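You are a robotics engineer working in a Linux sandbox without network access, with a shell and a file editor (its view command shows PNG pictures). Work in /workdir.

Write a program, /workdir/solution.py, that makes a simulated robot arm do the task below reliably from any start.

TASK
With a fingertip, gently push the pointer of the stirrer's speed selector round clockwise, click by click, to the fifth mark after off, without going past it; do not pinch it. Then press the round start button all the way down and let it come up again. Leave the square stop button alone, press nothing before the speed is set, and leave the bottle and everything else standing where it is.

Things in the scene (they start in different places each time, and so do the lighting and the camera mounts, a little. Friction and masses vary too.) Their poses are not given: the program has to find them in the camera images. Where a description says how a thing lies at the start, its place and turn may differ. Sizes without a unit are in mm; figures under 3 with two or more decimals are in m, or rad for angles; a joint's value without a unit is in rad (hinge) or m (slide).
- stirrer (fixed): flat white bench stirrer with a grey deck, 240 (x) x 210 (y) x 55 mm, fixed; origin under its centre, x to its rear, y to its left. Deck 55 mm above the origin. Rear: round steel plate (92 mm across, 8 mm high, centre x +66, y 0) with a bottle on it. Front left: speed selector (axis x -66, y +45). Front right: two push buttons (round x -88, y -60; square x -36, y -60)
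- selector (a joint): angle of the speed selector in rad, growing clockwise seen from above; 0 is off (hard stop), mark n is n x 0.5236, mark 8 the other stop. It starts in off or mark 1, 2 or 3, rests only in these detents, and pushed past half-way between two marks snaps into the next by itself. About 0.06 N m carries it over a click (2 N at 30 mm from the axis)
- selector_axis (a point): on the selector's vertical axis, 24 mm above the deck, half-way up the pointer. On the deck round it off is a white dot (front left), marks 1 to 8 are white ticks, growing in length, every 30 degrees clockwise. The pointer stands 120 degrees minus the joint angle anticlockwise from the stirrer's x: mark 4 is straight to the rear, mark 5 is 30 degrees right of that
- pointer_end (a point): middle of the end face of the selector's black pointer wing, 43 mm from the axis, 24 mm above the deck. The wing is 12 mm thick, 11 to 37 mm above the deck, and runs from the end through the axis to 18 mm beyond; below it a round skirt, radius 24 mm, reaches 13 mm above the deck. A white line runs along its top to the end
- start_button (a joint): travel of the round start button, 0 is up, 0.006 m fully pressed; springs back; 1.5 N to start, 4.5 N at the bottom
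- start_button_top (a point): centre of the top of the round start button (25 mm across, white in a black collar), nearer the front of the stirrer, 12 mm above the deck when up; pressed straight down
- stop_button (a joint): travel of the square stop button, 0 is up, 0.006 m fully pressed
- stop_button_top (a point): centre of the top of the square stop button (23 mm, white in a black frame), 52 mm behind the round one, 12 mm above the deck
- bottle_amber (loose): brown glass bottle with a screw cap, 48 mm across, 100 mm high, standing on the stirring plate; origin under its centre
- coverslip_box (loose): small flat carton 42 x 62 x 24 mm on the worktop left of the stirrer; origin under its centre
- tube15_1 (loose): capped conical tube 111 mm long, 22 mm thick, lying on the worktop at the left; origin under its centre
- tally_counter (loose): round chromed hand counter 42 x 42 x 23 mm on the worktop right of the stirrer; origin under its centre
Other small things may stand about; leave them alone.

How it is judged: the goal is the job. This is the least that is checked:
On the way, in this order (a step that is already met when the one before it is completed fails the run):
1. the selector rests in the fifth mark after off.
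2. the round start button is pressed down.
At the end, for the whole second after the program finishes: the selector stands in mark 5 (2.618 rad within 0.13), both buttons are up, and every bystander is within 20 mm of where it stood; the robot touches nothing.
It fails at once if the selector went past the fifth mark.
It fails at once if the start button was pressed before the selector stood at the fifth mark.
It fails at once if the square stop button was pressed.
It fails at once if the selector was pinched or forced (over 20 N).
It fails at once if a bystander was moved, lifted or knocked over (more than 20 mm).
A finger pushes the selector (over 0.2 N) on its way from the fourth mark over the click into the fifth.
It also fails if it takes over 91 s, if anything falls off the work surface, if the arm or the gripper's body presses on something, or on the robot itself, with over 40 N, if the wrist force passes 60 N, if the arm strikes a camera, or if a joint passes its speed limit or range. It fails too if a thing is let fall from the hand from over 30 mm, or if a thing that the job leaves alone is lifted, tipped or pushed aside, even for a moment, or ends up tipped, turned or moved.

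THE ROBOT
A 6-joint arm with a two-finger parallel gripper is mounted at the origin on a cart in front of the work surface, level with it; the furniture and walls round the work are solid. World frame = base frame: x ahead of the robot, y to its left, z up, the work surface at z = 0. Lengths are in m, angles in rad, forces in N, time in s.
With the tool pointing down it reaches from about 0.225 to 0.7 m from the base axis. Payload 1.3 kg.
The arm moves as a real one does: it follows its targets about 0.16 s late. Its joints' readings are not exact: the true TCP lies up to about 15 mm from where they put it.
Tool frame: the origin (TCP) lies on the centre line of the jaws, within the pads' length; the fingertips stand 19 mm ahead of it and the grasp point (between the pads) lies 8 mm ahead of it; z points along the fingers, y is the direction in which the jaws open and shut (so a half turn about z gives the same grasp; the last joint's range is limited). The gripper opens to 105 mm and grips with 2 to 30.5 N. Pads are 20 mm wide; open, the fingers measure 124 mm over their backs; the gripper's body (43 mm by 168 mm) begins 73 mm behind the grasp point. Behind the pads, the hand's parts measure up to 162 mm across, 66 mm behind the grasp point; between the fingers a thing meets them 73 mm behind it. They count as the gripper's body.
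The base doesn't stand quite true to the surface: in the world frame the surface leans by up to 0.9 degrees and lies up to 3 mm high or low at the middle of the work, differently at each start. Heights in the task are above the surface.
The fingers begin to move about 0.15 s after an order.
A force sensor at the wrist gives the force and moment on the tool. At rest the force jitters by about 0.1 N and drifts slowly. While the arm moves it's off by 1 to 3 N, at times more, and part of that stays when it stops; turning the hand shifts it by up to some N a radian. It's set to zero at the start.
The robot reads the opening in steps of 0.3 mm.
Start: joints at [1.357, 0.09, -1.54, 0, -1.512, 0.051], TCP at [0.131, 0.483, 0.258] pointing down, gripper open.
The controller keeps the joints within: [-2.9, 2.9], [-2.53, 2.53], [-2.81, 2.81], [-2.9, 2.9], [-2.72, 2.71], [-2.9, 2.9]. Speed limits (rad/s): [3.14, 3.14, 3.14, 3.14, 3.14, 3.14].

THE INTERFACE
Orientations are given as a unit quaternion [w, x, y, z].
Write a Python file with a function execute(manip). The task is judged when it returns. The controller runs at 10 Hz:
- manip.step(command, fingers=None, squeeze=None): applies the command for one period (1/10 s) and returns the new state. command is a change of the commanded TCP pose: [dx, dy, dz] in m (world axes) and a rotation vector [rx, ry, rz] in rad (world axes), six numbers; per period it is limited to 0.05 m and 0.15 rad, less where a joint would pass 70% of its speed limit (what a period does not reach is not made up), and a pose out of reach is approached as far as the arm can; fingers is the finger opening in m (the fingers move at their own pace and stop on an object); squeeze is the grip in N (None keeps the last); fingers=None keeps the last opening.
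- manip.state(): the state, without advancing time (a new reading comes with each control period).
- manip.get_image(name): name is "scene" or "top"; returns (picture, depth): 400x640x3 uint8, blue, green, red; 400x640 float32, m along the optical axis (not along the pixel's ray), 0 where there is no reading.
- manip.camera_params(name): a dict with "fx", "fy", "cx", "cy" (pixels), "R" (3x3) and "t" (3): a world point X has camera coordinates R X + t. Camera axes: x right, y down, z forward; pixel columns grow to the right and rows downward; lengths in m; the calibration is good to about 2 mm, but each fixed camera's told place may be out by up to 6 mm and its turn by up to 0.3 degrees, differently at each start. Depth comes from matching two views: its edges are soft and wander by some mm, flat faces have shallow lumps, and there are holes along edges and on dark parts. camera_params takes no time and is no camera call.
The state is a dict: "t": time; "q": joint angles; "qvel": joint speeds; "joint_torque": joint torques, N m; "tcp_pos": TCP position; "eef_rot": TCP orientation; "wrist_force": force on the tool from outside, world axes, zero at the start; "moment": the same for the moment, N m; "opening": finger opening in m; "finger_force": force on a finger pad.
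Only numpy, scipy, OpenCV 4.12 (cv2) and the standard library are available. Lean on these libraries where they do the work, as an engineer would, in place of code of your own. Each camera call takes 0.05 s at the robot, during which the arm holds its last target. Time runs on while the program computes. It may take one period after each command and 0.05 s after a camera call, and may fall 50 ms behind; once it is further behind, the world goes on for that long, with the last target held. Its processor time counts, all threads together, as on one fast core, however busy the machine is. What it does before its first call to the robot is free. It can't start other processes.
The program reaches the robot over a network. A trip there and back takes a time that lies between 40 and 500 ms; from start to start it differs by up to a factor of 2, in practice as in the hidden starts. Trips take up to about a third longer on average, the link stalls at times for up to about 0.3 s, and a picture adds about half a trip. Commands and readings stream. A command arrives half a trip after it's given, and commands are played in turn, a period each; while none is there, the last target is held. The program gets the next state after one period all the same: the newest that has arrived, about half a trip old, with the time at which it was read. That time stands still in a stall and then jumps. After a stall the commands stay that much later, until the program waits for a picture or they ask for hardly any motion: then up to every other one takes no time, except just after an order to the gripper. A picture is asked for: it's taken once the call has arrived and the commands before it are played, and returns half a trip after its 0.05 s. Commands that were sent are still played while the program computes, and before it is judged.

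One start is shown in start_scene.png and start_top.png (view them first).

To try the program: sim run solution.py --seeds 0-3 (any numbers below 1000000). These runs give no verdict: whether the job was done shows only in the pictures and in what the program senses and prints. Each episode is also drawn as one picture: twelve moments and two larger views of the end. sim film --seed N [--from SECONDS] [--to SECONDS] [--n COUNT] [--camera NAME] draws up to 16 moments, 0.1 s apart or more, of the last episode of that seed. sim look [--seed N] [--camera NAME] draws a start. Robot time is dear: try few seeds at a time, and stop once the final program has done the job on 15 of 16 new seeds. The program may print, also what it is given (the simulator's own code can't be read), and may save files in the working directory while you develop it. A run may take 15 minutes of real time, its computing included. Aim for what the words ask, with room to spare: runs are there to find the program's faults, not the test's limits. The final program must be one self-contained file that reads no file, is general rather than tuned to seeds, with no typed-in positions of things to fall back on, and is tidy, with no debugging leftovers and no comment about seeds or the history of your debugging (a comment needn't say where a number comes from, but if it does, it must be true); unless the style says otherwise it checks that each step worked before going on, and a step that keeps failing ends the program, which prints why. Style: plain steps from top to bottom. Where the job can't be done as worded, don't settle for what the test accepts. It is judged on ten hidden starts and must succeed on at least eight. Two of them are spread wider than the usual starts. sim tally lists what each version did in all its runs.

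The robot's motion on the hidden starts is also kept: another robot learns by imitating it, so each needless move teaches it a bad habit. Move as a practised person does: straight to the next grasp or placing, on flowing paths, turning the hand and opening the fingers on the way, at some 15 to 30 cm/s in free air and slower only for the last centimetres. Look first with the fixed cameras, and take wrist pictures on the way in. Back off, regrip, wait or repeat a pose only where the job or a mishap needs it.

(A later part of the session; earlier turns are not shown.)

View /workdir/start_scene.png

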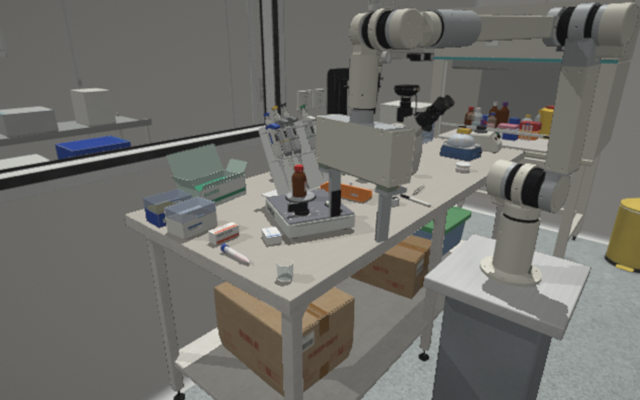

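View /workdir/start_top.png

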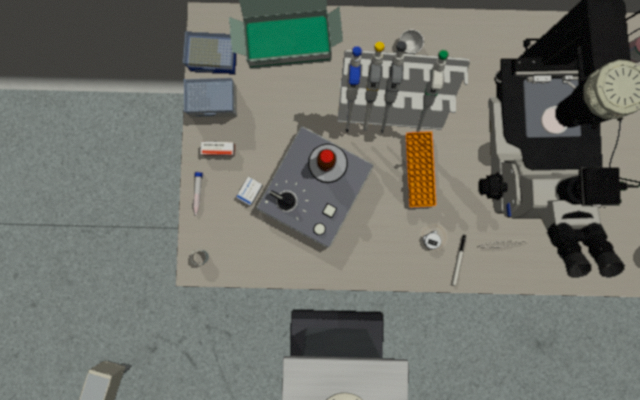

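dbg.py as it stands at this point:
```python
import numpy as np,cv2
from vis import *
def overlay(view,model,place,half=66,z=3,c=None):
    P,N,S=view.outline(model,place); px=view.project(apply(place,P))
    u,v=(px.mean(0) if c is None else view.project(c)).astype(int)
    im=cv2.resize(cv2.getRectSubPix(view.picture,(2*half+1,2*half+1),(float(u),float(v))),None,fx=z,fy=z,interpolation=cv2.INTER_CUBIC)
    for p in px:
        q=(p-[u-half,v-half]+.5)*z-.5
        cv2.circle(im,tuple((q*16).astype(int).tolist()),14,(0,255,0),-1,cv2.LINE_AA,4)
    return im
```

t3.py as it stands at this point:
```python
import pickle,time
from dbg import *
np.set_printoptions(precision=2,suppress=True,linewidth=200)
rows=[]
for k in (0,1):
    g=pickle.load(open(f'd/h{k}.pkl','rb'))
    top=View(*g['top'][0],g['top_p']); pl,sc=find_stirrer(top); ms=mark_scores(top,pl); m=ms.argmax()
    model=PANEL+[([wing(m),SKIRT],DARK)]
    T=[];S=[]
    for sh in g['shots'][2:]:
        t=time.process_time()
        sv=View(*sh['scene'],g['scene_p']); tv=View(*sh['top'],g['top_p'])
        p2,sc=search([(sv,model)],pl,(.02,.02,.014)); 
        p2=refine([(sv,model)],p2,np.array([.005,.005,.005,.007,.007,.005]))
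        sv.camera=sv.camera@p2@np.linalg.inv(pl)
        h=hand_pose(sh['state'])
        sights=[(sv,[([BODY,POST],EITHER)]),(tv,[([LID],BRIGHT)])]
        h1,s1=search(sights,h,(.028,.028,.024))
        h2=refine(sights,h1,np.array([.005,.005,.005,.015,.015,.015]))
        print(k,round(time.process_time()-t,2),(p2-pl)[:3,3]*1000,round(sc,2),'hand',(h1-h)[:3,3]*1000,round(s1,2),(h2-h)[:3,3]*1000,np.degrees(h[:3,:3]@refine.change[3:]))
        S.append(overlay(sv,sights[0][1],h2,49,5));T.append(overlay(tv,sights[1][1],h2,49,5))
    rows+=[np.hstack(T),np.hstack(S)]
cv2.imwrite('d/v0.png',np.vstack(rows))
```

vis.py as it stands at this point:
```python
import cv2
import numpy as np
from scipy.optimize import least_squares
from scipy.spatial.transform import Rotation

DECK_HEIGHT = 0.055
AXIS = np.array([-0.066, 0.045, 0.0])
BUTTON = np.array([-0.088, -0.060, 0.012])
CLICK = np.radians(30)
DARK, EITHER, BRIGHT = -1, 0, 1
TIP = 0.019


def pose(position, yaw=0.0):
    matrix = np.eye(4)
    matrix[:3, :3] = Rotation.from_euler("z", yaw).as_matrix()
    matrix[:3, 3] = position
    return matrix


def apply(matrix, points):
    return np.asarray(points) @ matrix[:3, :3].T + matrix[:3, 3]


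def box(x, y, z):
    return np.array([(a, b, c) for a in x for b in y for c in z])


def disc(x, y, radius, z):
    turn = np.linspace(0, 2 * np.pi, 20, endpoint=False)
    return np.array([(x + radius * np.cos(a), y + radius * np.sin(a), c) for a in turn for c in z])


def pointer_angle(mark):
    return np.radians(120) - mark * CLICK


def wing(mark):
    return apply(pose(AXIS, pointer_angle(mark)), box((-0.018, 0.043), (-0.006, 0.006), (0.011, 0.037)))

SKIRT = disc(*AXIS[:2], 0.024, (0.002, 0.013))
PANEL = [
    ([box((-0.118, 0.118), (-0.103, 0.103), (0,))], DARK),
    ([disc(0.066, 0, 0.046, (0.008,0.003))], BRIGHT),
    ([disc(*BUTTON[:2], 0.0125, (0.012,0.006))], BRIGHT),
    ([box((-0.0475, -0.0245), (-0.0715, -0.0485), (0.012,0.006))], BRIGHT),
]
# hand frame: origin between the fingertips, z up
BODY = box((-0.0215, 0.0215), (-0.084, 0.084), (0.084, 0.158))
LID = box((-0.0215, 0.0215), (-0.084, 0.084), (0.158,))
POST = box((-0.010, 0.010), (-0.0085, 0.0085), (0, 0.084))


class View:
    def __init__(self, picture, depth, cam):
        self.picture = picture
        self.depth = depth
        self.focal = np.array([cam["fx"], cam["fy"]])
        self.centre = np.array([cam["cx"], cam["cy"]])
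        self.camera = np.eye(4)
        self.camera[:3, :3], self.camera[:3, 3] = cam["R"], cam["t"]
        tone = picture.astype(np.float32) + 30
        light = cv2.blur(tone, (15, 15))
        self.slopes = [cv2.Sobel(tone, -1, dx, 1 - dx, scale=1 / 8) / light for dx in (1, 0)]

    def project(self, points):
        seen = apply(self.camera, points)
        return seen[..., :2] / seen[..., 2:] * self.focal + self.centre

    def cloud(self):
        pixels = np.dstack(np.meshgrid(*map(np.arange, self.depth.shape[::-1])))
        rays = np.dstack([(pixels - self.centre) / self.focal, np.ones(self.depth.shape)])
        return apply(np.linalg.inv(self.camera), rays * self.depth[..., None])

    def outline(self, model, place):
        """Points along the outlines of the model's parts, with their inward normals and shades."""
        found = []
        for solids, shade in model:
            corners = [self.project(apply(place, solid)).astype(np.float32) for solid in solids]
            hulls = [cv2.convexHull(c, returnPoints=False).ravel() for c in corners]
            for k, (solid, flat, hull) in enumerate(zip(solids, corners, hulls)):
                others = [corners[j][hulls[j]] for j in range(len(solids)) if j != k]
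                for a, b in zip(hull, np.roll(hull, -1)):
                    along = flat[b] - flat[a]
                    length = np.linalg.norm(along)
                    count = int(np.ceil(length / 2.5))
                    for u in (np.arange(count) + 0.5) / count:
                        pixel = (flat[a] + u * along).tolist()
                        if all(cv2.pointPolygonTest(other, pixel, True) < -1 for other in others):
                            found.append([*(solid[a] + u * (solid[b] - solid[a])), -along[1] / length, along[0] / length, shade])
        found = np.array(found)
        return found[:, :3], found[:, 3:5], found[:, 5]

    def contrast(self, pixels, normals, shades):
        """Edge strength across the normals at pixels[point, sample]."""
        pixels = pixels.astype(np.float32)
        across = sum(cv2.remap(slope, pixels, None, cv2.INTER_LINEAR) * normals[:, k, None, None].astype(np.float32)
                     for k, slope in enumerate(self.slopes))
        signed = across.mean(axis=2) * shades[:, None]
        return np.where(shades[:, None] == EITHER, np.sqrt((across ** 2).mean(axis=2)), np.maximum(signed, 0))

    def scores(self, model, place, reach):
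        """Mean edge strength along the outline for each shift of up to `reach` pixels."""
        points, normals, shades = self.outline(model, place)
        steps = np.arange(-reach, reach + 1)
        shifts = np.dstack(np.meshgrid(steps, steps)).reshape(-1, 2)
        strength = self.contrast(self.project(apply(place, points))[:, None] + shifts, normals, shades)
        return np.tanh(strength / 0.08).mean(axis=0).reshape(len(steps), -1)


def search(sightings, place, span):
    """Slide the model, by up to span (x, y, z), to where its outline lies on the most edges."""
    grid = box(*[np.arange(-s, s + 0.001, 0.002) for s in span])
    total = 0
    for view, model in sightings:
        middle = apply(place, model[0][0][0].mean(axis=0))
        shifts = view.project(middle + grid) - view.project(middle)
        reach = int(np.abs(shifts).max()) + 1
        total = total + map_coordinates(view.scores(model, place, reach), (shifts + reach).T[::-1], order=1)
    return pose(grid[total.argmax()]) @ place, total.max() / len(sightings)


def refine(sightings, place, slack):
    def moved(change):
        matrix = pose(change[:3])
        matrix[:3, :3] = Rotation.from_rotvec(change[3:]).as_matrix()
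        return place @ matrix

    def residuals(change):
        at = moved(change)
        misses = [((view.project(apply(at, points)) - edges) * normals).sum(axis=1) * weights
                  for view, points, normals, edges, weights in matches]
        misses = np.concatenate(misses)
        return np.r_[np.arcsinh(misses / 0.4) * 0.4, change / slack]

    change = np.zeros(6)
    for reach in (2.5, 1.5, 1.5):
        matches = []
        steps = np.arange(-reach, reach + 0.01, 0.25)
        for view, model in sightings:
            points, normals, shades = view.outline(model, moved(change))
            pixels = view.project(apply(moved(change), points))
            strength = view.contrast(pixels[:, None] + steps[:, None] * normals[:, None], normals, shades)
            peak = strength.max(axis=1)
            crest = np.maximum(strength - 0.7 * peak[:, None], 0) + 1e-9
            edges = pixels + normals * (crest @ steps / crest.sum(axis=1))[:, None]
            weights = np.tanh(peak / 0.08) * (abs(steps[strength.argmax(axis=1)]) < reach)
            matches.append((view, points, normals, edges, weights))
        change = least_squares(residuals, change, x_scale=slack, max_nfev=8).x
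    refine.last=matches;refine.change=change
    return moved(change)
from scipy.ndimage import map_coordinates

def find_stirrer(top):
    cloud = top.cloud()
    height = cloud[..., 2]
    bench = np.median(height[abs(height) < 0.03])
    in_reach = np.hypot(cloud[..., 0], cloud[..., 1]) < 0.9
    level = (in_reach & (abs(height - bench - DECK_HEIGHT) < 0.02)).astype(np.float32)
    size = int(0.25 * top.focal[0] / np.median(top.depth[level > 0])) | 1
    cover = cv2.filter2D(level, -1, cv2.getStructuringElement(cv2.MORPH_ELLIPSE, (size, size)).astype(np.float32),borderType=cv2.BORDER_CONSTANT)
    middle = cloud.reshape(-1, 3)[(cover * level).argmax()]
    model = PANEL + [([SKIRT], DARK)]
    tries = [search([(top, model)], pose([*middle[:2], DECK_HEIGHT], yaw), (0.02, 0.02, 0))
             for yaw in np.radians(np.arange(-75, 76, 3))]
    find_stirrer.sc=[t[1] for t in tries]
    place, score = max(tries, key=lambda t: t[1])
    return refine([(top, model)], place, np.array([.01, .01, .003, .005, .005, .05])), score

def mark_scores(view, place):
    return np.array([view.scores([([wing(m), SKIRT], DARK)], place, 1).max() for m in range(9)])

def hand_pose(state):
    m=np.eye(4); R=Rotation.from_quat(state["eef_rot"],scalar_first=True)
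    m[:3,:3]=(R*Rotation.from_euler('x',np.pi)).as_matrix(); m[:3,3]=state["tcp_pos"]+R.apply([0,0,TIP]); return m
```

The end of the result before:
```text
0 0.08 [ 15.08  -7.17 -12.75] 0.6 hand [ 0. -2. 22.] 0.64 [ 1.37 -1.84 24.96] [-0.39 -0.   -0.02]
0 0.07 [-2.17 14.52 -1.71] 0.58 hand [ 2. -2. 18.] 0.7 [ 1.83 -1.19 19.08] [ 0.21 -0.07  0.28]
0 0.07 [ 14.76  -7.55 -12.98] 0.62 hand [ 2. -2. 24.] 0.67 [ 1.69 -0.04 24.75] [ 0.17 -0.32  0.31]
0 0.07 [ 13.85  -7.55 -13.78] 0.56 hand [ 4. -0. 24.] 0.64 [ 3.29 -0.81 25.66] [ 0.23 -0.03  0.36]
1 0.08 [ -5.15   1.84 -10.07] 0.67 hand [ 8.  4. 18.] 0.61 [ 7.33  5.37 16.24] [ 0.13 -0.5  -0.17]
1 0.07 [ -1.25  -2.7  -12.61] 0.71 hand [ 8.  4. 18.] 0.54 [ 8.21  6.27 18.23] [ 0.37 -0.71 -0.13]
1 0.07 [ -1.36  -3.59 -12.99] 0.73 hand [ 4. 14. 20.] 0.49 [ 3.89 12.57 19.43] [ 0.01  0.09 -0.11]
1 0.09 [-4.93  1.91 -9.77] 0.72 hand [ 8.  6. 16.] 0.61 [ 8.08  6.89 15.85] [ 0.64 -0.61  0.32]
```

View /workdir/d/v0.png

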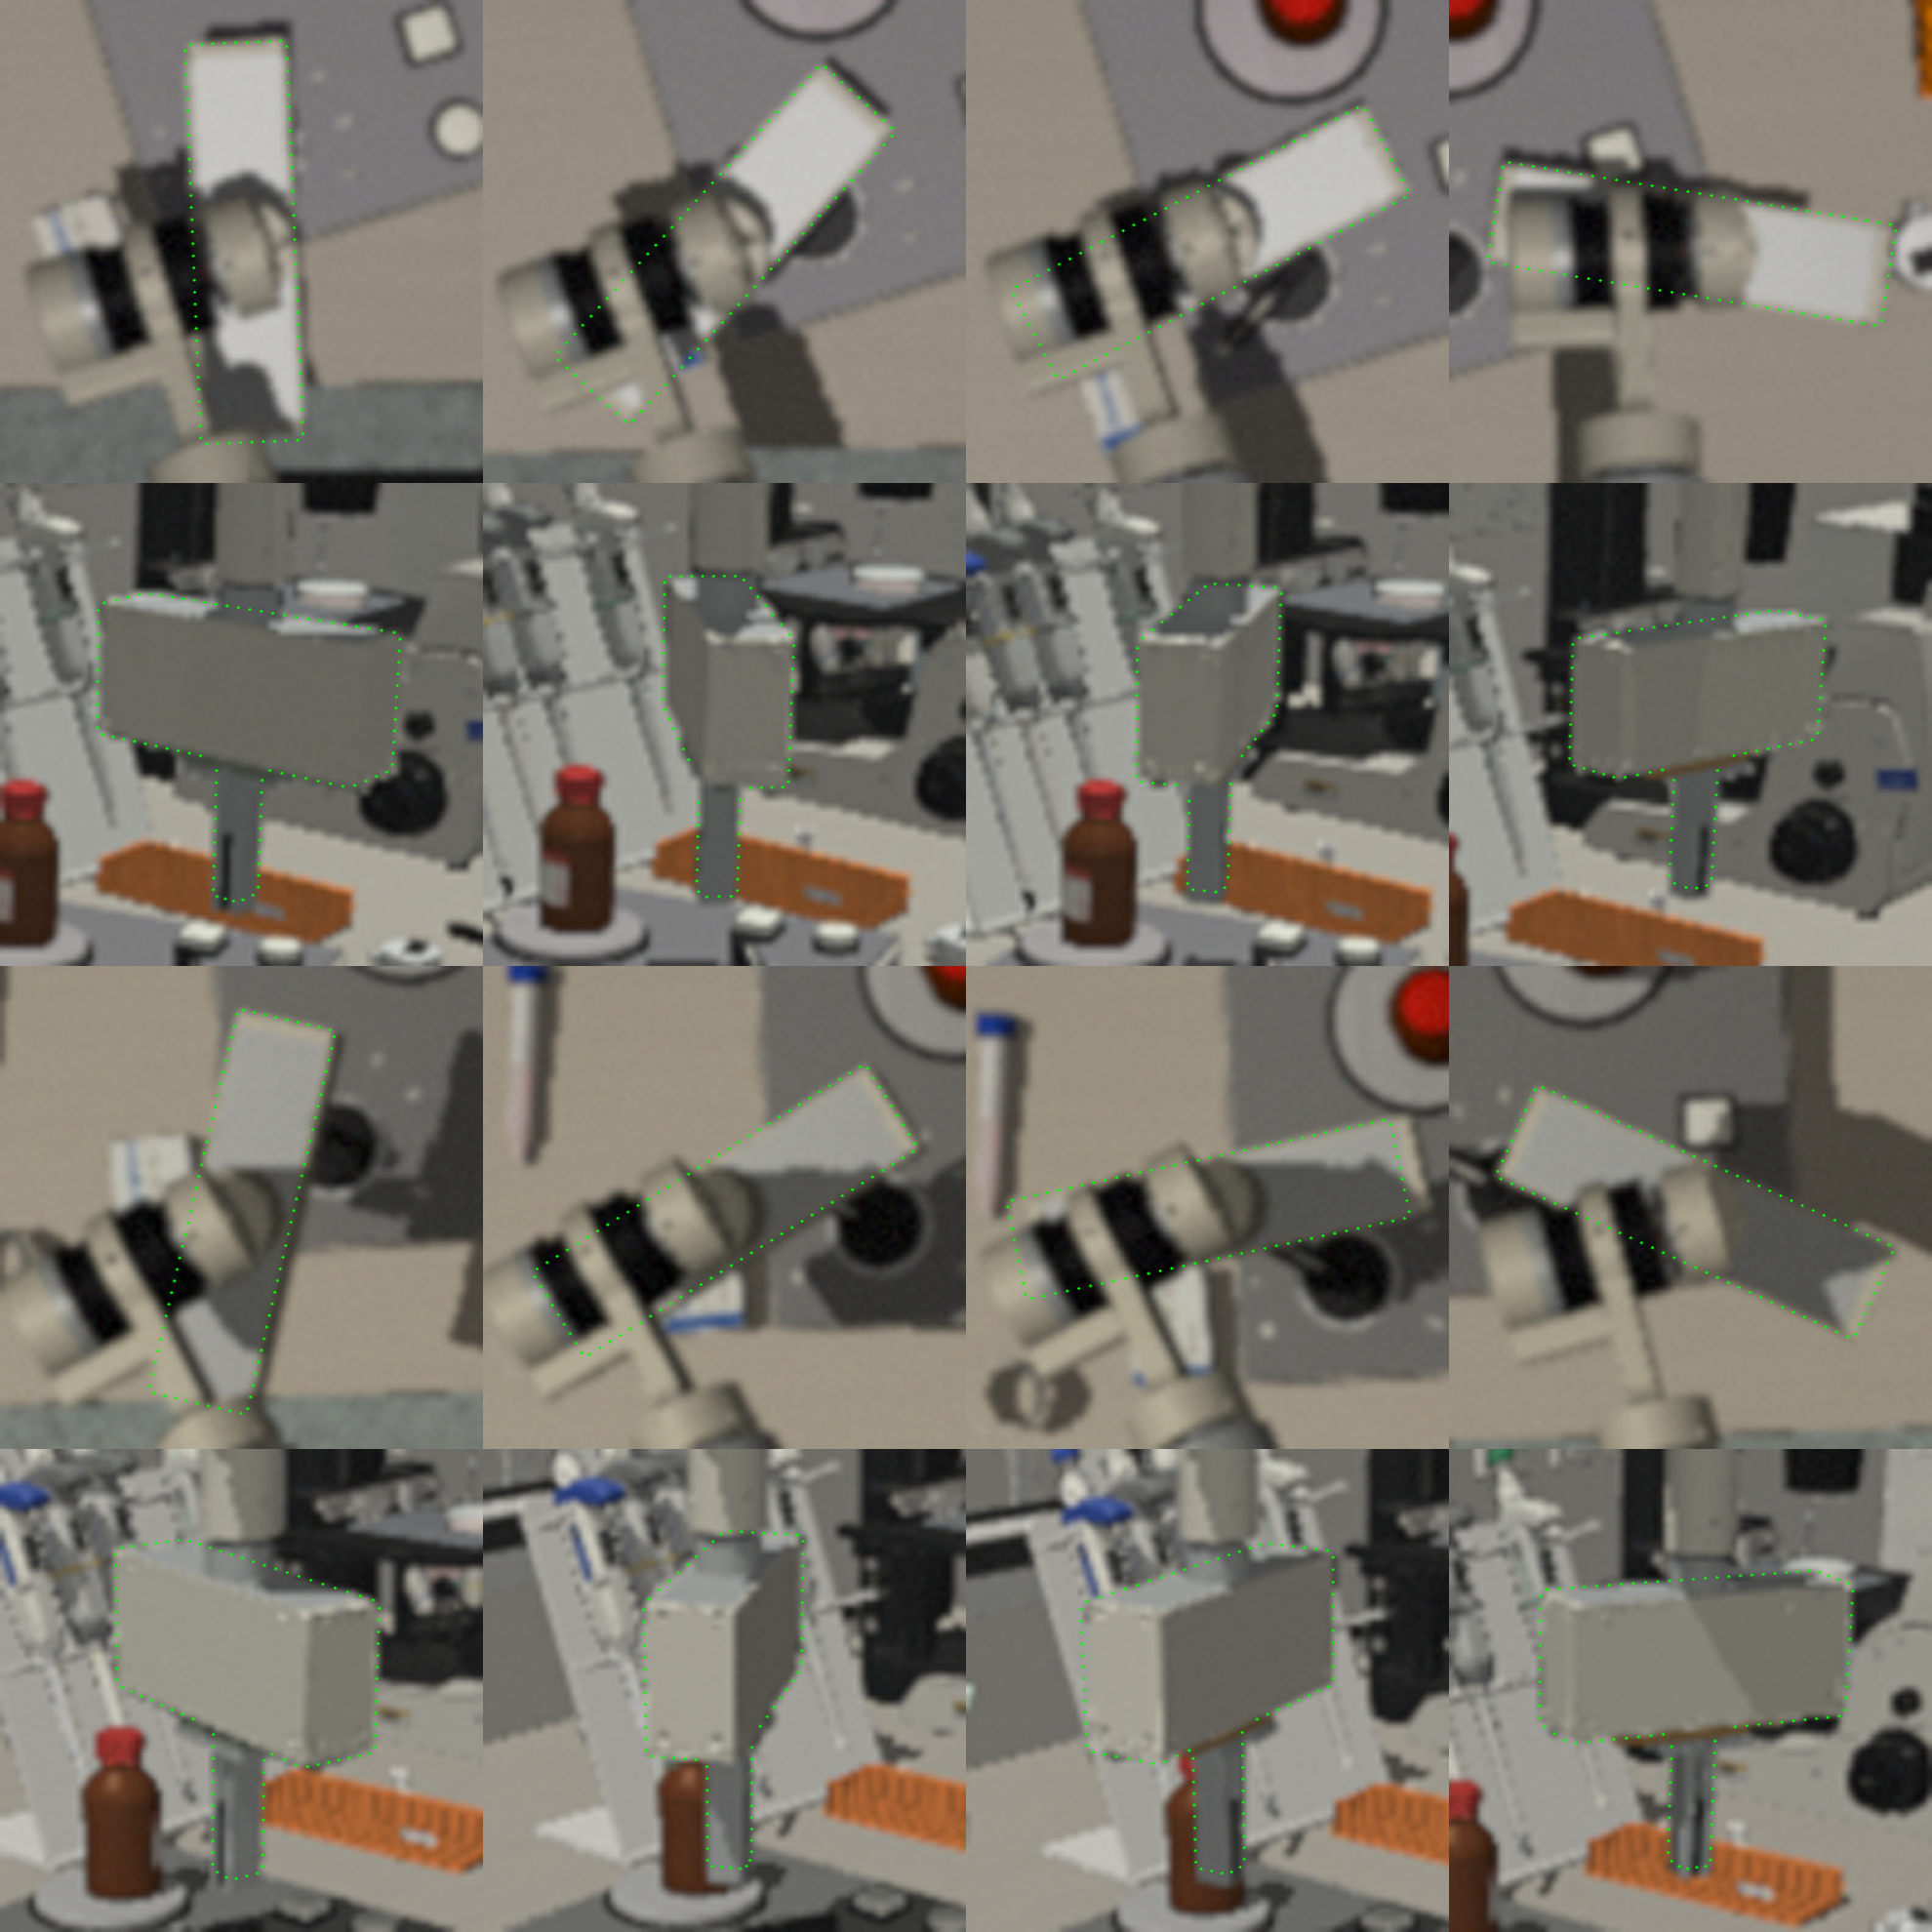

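```bash
cd /workdir; cat > t4.py <<'E'
import pickle,time
from dbg import *
np.set_printoptions(precision=2,suppress=True,linewidth=200)
def mk(d):
    w,l,z0,z1,a,b=d
    return [([box((-w,w),(-l,l),(z0,z1)),box((-a,a),(-b,b),(0,z0))],EITHER)]
d=np.array([.0215,.084,.086,.157,.010,.0085])
shots=[]
for k in (0,1):
    g=pickle.load(open(f'd/h{k}.pkl','rb'))
    for sh in g['shots']:
        sv=View(*sh['scene'],g['scene_p']); h=hand_pose(sh['state'])
        shots.append([sv,search([(sv,mk(d))],h,(.016,.016,.016))[0]])
for it in range(5):
    A=[];b=[]
    for s in shots:
        s[1]=refine([(s[0],mk(d))],s[1],np.array([.01,.01,.01,.015,.015,.015]))
        v,P,N,E,W=refine.last[0]
        r=((v.project(apply(s[1],P))-E)*N).sum(1)
        body=(P[:,2]>d[2]-1e-6)
        D=np.zeros((len(P),6,3))
        e=lambda a,b:abs(abs(a)-b)<1e-6
        D[:,0,0]=np.sign(P[:,0])*body*e(P[:,0],d[0]); D[:,1,1]=np.sign(P[:,1])*body*e(P[:,1],d[1])
        D[:,2,2]=e(P[:,2],d[2]); D[:,3,2]=e(P[:,2],d[3])
        D[:,4,0]=np.sign(P[:,0])*~body*e(P[:,0],d[4]); D[:,5,1]=np.sign(P[:,1])*~body*e(P[:,1],d[5])
        f=lambda Q:(v.project(apply(s[1],Q))*N).sum(1)
        J=np.stack([(f(P+D[:,i]*1e-4)-f(P))/1e-4 for i in range(6)],1)
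        K=np.stack([(f(P+np.eye(3)[i]*1e-4)-f(P))/1e-4 for i in range(3)],1)
        w=W/np.sqrt(1+(r/.4)**2); J=J*w[:,None];K=K*w[:,None];r=r*w
        Pk=np.eye(len(r))-K@np.linalg.pinv(K)
        A.append(Pk@J);b.append(Pk@r)
    A=np.vstack(A);b=np.concatenate(b); A[:,1]=0
    d-=np.linalg.lstsq(A,b,rcond=None)[0];print(d*1000)
cv2.imwrite('d/v0.png',np.vstack([np.hstack([overlay(shots[i][0],mk(d),shots[i][1],80,6) for i in r]) for r in ((0,1),(6,7))]))
E
python3 t4.py
```

View /workdir/d/v0.png

```text
[ 21.42  84.    86.85 157.81   9.86   8.68]
[ 21.39  84.    87.44 158.38   9.78   8.83]
[ 21.4   84.    87.79 158.91   9.73   8.93]
[ 21.44  84.    87.98 159.25   9.71   9.02]
[ 21.48  84.    88.04 159.39   9.69   9.08]
```

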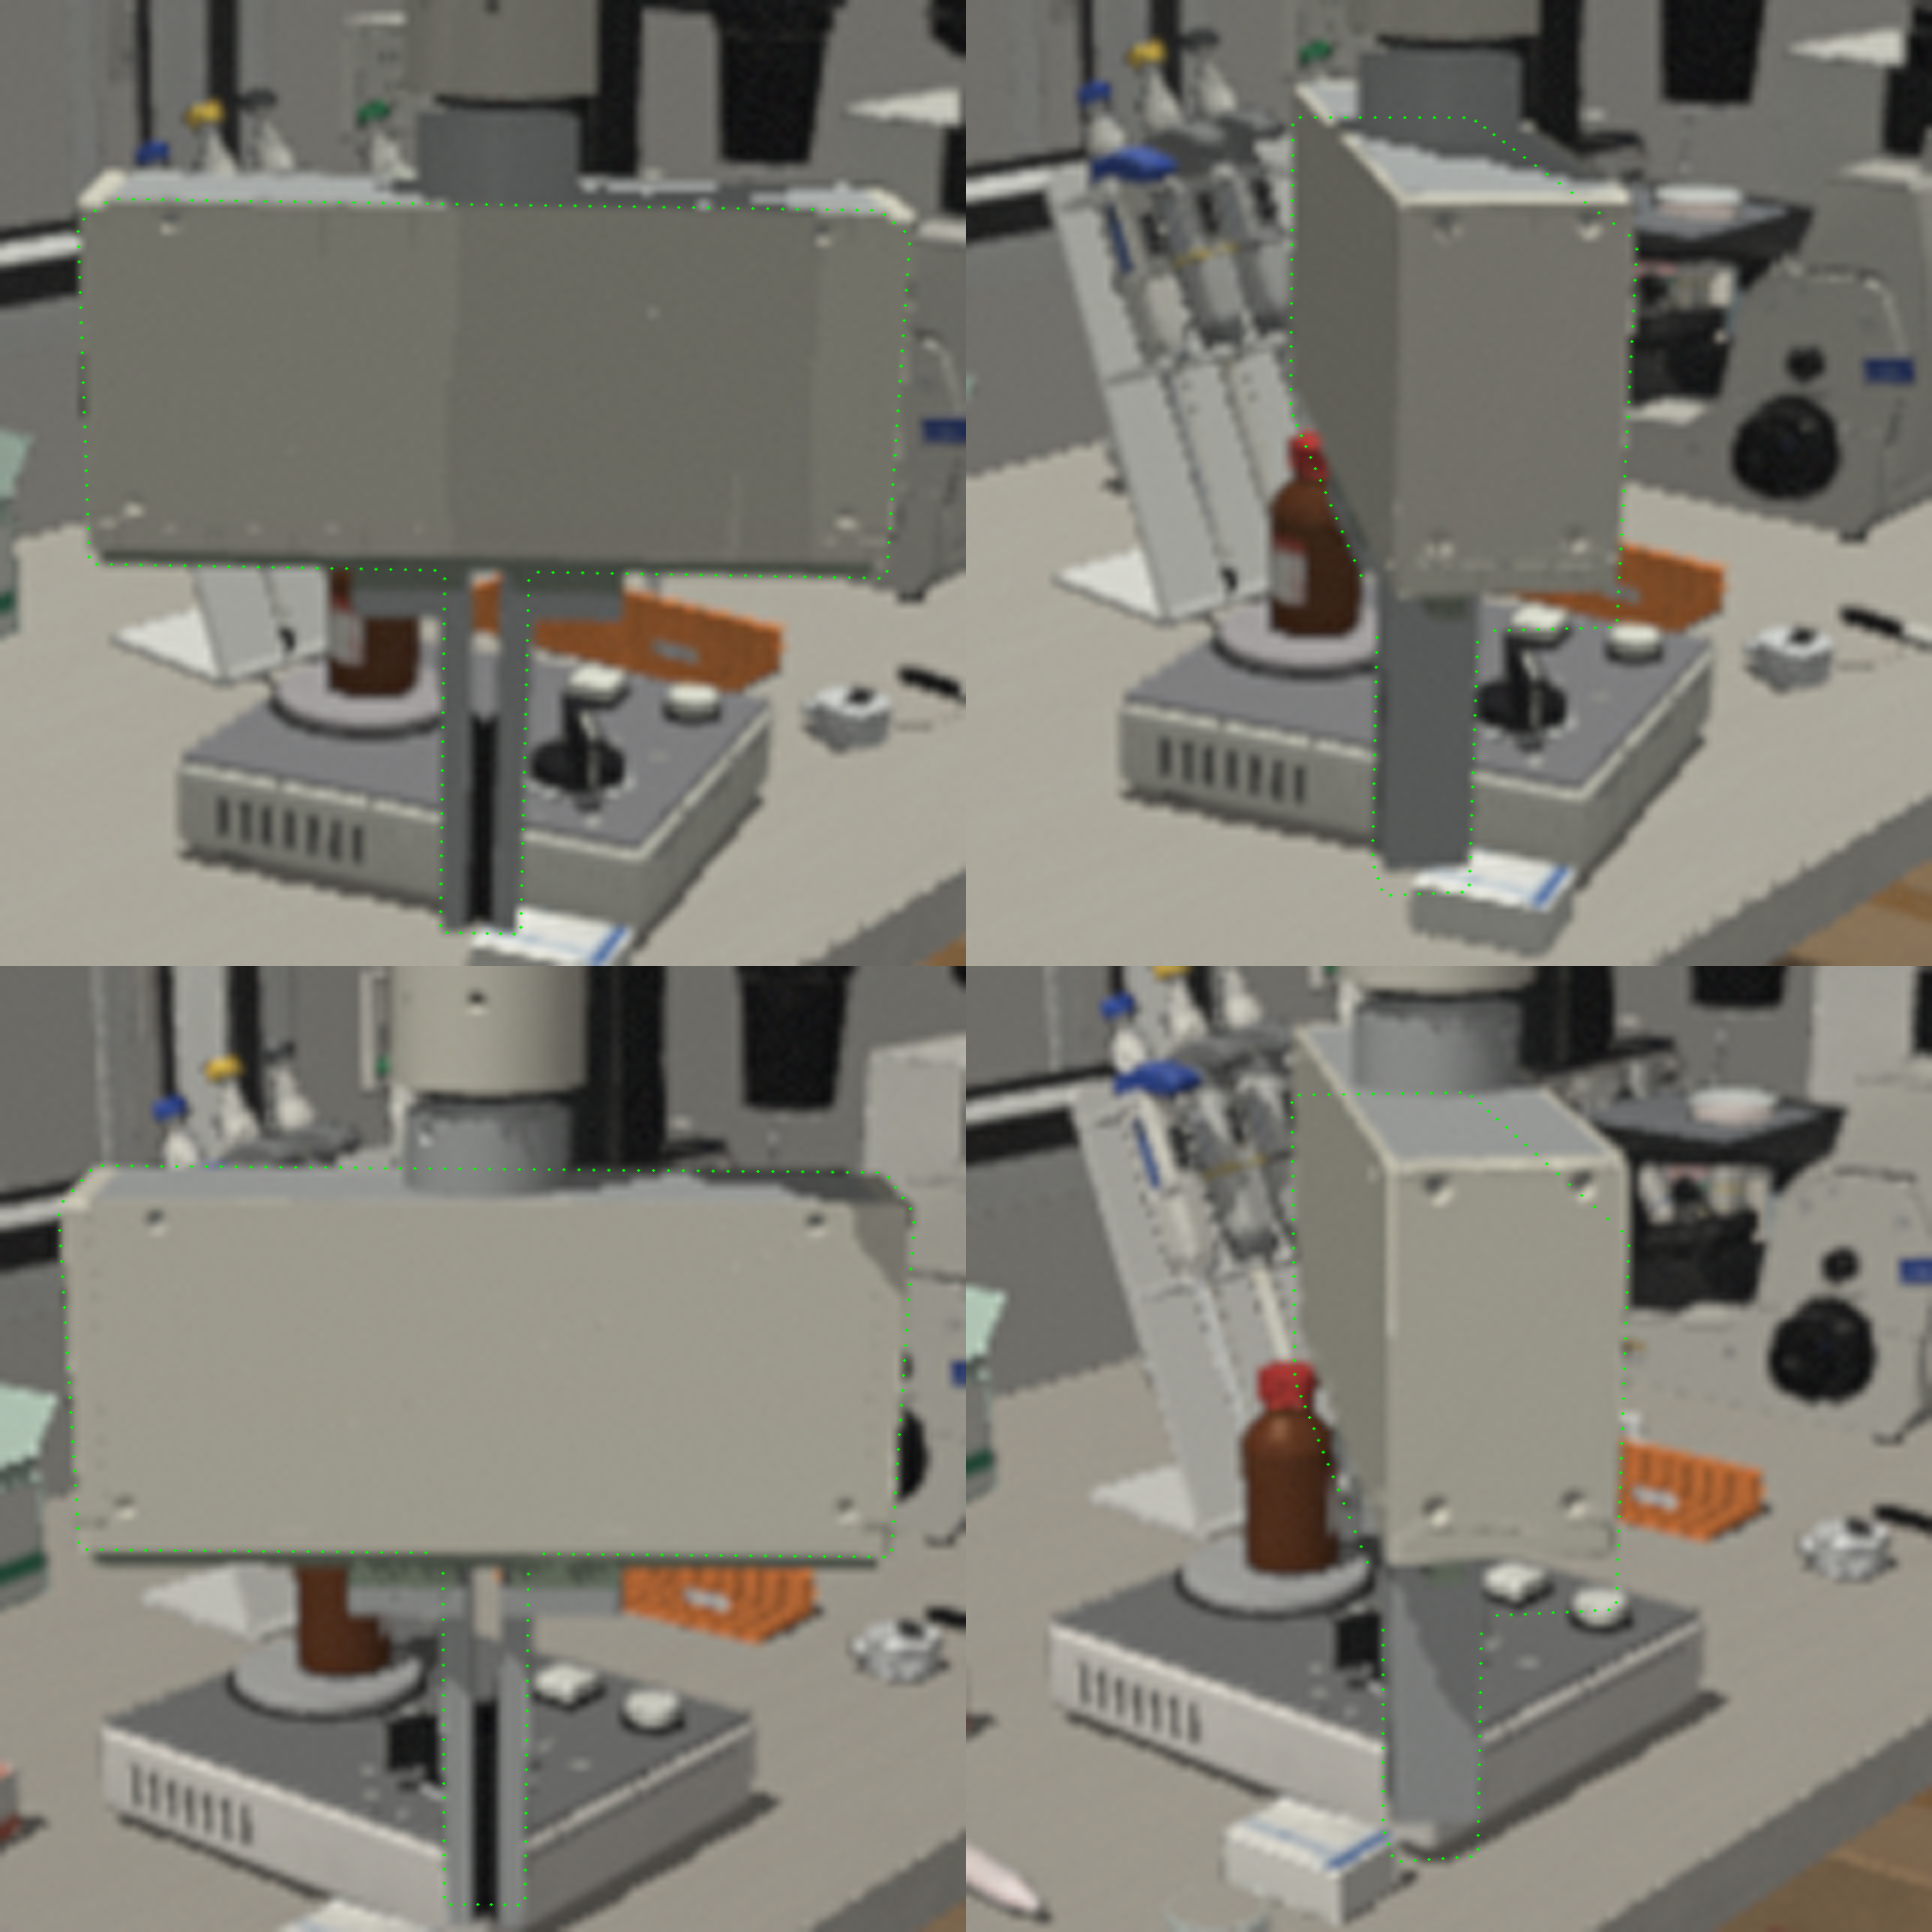

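```bash
cd /workdir; python3 - <<'E'
s=open('vis.py').read()
s=s.replace("    def project(self","""    def silhouette(self, point, behind):
        \"\"\"The same view, painted white wherever something is no further than `behind` beyond the point.\"\"\"
        near = (self.depth > 0) & (self.depth < apply(self.camera, point)[2] + behind)
        view = copy.copy(self)
        mask = cv2.GaussianBlur(near.astype(np.float32), (0, 0), 2)
        view.slopes = [np.dstack([cv2.Sobel(mask, -1, dx, 1 - dx, scale=1 / 16)]*3) for dx in (1, 0)]
        return view

    def project(self""")
s="import copy\n"+s
open('vis.py','w').write(s)
s=open('t4.py').read()
s=s.replace("box((-a,a),(-b,b),(0,z0))],EITHER)]","box((-a,a),(-b,b),(0,z0))],EITHER),([box((-w,w),(-l,l),(z1,))],EITHER)]")
s=s.replace("search([(sv,mk(d))],h,(.016,.016,.016))","search([(sv,mk(d)),(sv.silhouette(h[:3,3],.1),[(mk(d)[0][0],BRIGHT)])],h,(.01,.01,.026))")
s=s.replace("for it in range(5)","for it in range(8)")
open('t4.py','w').write(s)
E
python3 t4.py
```

View /workdir/d/v0.png

```text
[ 21.38  84.    86.5  157.7    9.87   8.73]
[ 21.36  84.    87.22 158.65   9.76   8.92]
[ 21.34  84.    87.46 159.04   9.66   9.01]
[ 21.33  84.    87.6  159.27   9.62   9.06]
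[ 21.34  84.    87.81 159.57   9.6    9.08]
[ 21.39  84.    88.19 160.06   9.62   9.07]
[ 21.46  84.    88.49 160.53   9.64   9.08]
[ 21.54  84.    88.63 161.     9.68   9.08]
```

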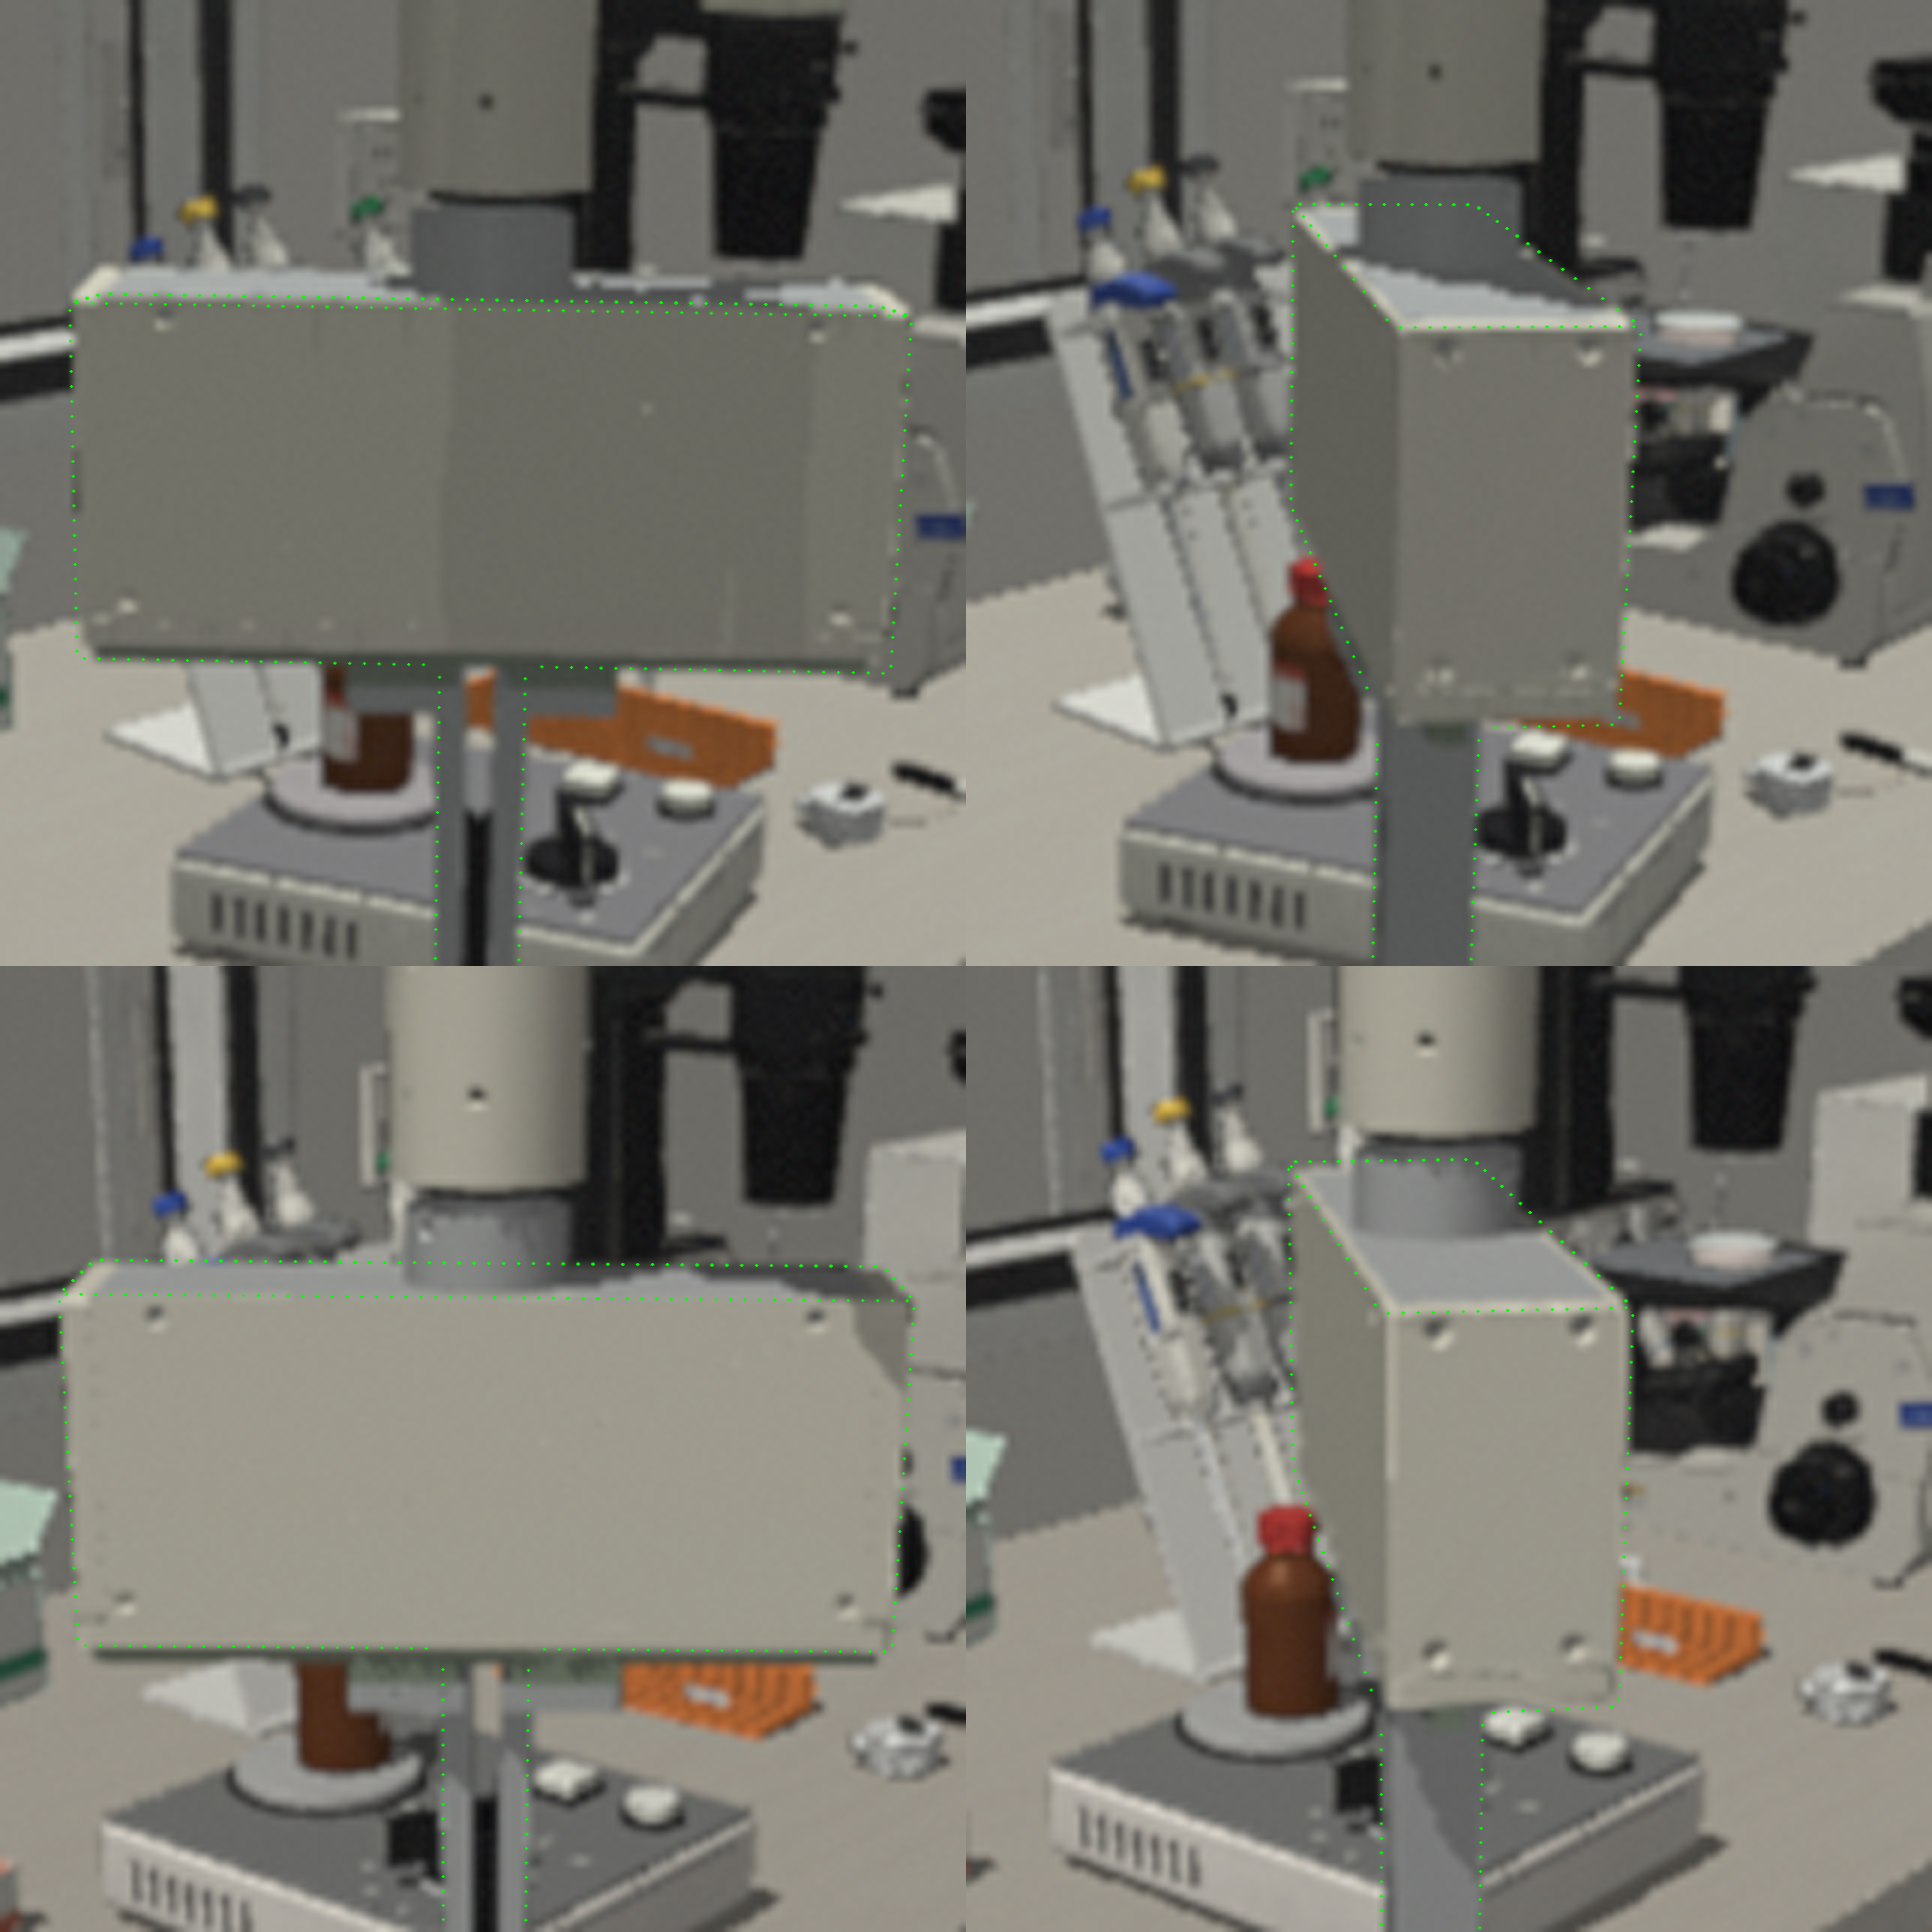

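```bash
cd /workdir; python3 - <<'E'
s=open('vis.py').read()
s=s.replace("(0.084, 0.158))","(0.088, 0.160))").replace("(0.158,)","(0.160,)").replace("(-0.0085, 0.0085), (0, 0.084)","(-0.0095, 0.0095), (0, 0.088)")
s=s.replace("def refine(sightings, place, slack):","def refine(sightings, start, place, slack):")
s=s.replace("    change = np.zeros(6)\n","    change = np.r_[apply(np.linalg.inv(place), start[:3, 3]), 0, 0, 0]\n")
s=s.replace("refine([(top, model)], place, np","refine([(top, model)], place, place, np")
s=s.replace("for reach in (2.5, 1.5, 1.5)","for reach in (2, 2, 1.5, 1.5)")
s+='''
def align(sv,pl,m):
    model=PANEL+[([wing(m),SKIRT],DARK)]
    p2,sc=search([(sv,model)],pl,(.02,.02,.016))
    p2=refine([(sv,model)],p2,pl,np.array([.003,.003,.003,.003,.003,.003]))
    sv.camera=sv.camera@p2@np.linalg.inv(pl)
    return p2,sc
def hand(sv,tv,h,rot=.004):
    sights=[(sv,[([BODY,POST],EITHER),([LID],EITHER)]),(tv,[([LID],BRIGHT)])]
    sil=[(sv.silhouette(h[:3,3],.11),[([BODY,POST],BRIGHT)]),(tv.silhouette(apply(h,LID.mean(0)),.09),[([BODY],BRIGHT)])]
    h1,s1=search(sights+sil,h,(.03,.03,.034))
    h2=refine(sights,h1,h,np.array([.02,.02,.02,rot,rot,rot]))
    hand.sil=search(sil,h,(.03,.03,.034))
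    return h1,s1,h2,sights
'''
open('vis.py','w').write(s)
E
cat > t3.py <<'E'
import pickle,time
from dbg import *
np.set_printoptions(precision=1,suppress=True,linewidth=200)
rows=[]
for k in (0,1):
    g=pickle.load(open(f'd/h{k}.pkl','rb'))
    top=View(*g['top'][0],g['top_p']); pl,sc=find_stirrer(top); ms=mark_scores(top,pl); m=ms.argmax()
    T=[];S=[]; print(pl[:3,3]*1000)
    for sh in g['shots'][2:]:
        t=time.process_time()
        sv=View(*sh['scene'],g['scene_p']); tv=View(*sh['top'],g['top_p'])
        p2,sc=align(sv,pl,m)
        h=hand_pose(sh['state'])
        h1,s1,h2,sights=hand(sv,tv,h)
        print(k,round(time.process_time()-t,2),(p2-pl)[:3,3]*1000,round(sc,2),'hand',(h1-h)[:3,3]*1000,round(s1,2),(h2-h)[:3,3]*1000,np.degrees(h[:3,:3]@refine.change[3:]),'sil',(hand.sil[0]-h)[:3,3]*1000,round(hand.sil[1],2))
        S.append(overlay(sv,sights[0][1],h2,49,5,apply(h2,[0,0,.08])));T.append(overlay(tv,sights[1][1],h2,49,5))
    rows+=[np.hstack(T),np.hstack(S)]
cv2.imwrite('d/v0.png',np.vstack(rows))
E
python3 t3.py
```

```text
[526.   75.5  58.6]
0 0.16 [ 2.3  5.2 -4.6] 0.6 hand [ 4.  0. 16.] 0.59 [ 2.8 -0.3 17.2] [ 0.  -0.1  0. ] sil [ 2.  2. 16.] 0.52
0 0.14 [ 2.3  4.7 -4. ] 0.59 hand [ 2.  0. 16.] 0.59 [ 2.9 -0.9 15.5] [ 0.1 -0.2  0. ] sil [ 0.  6. 16.] 0.54
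0 0.16 [ 2.4  5.3 -4.6] 0.62 hand [ 2.  0. 16.] 0.59 [ 1.9  0.4 17. ] [ 0.1 -0.1  0.1] sil [ 2.  2. 16.] 0.53
0 0.14 [ 2.7  6.2 -6.1] 0.57 hand [ 4.  0. 20.] 0.59 [ 3.4 -1.1 18.8] [ 0.1 -0.   0.1] sil [ 2.  2. 18.] 0.53
[530.5 146.8  55. ]
1 0.16 [ -4.7   1.3 -10.2] 0.67 hand [ 4.  6. 14.] 0.54 [ 5.8  5.1 12.7] [ 0.  -0.1 -0. ] sil [ 2.  8. 12.] 0.53
1 0.14 [ -4.5   1.3 -10.1] 0.71 hand [ 6.  6. 14.] 0.51 [ 6.6  5.7 13.6] [ 0.1 -0.1 -0. ] sil [-4. 22. 14.] 0.53
1 0.14 [ -4.9   1.1 -10.1] 0.73 hand [ 6.  4. 14.] 0.49 [ 6.2  7.1 13.8] [ 0.1 -0.1 -0. ] sil [ 6.  8. 12.] 0.5
1 0.14 [-4.3  1.4 -9.9] 0.72 hand [ 6.  6. 12.] 0.57 [ 6.4  5.7 12.7] [ 0.2 -0.1  0. ] sil [ 8.  4. 10.] 0.56
```

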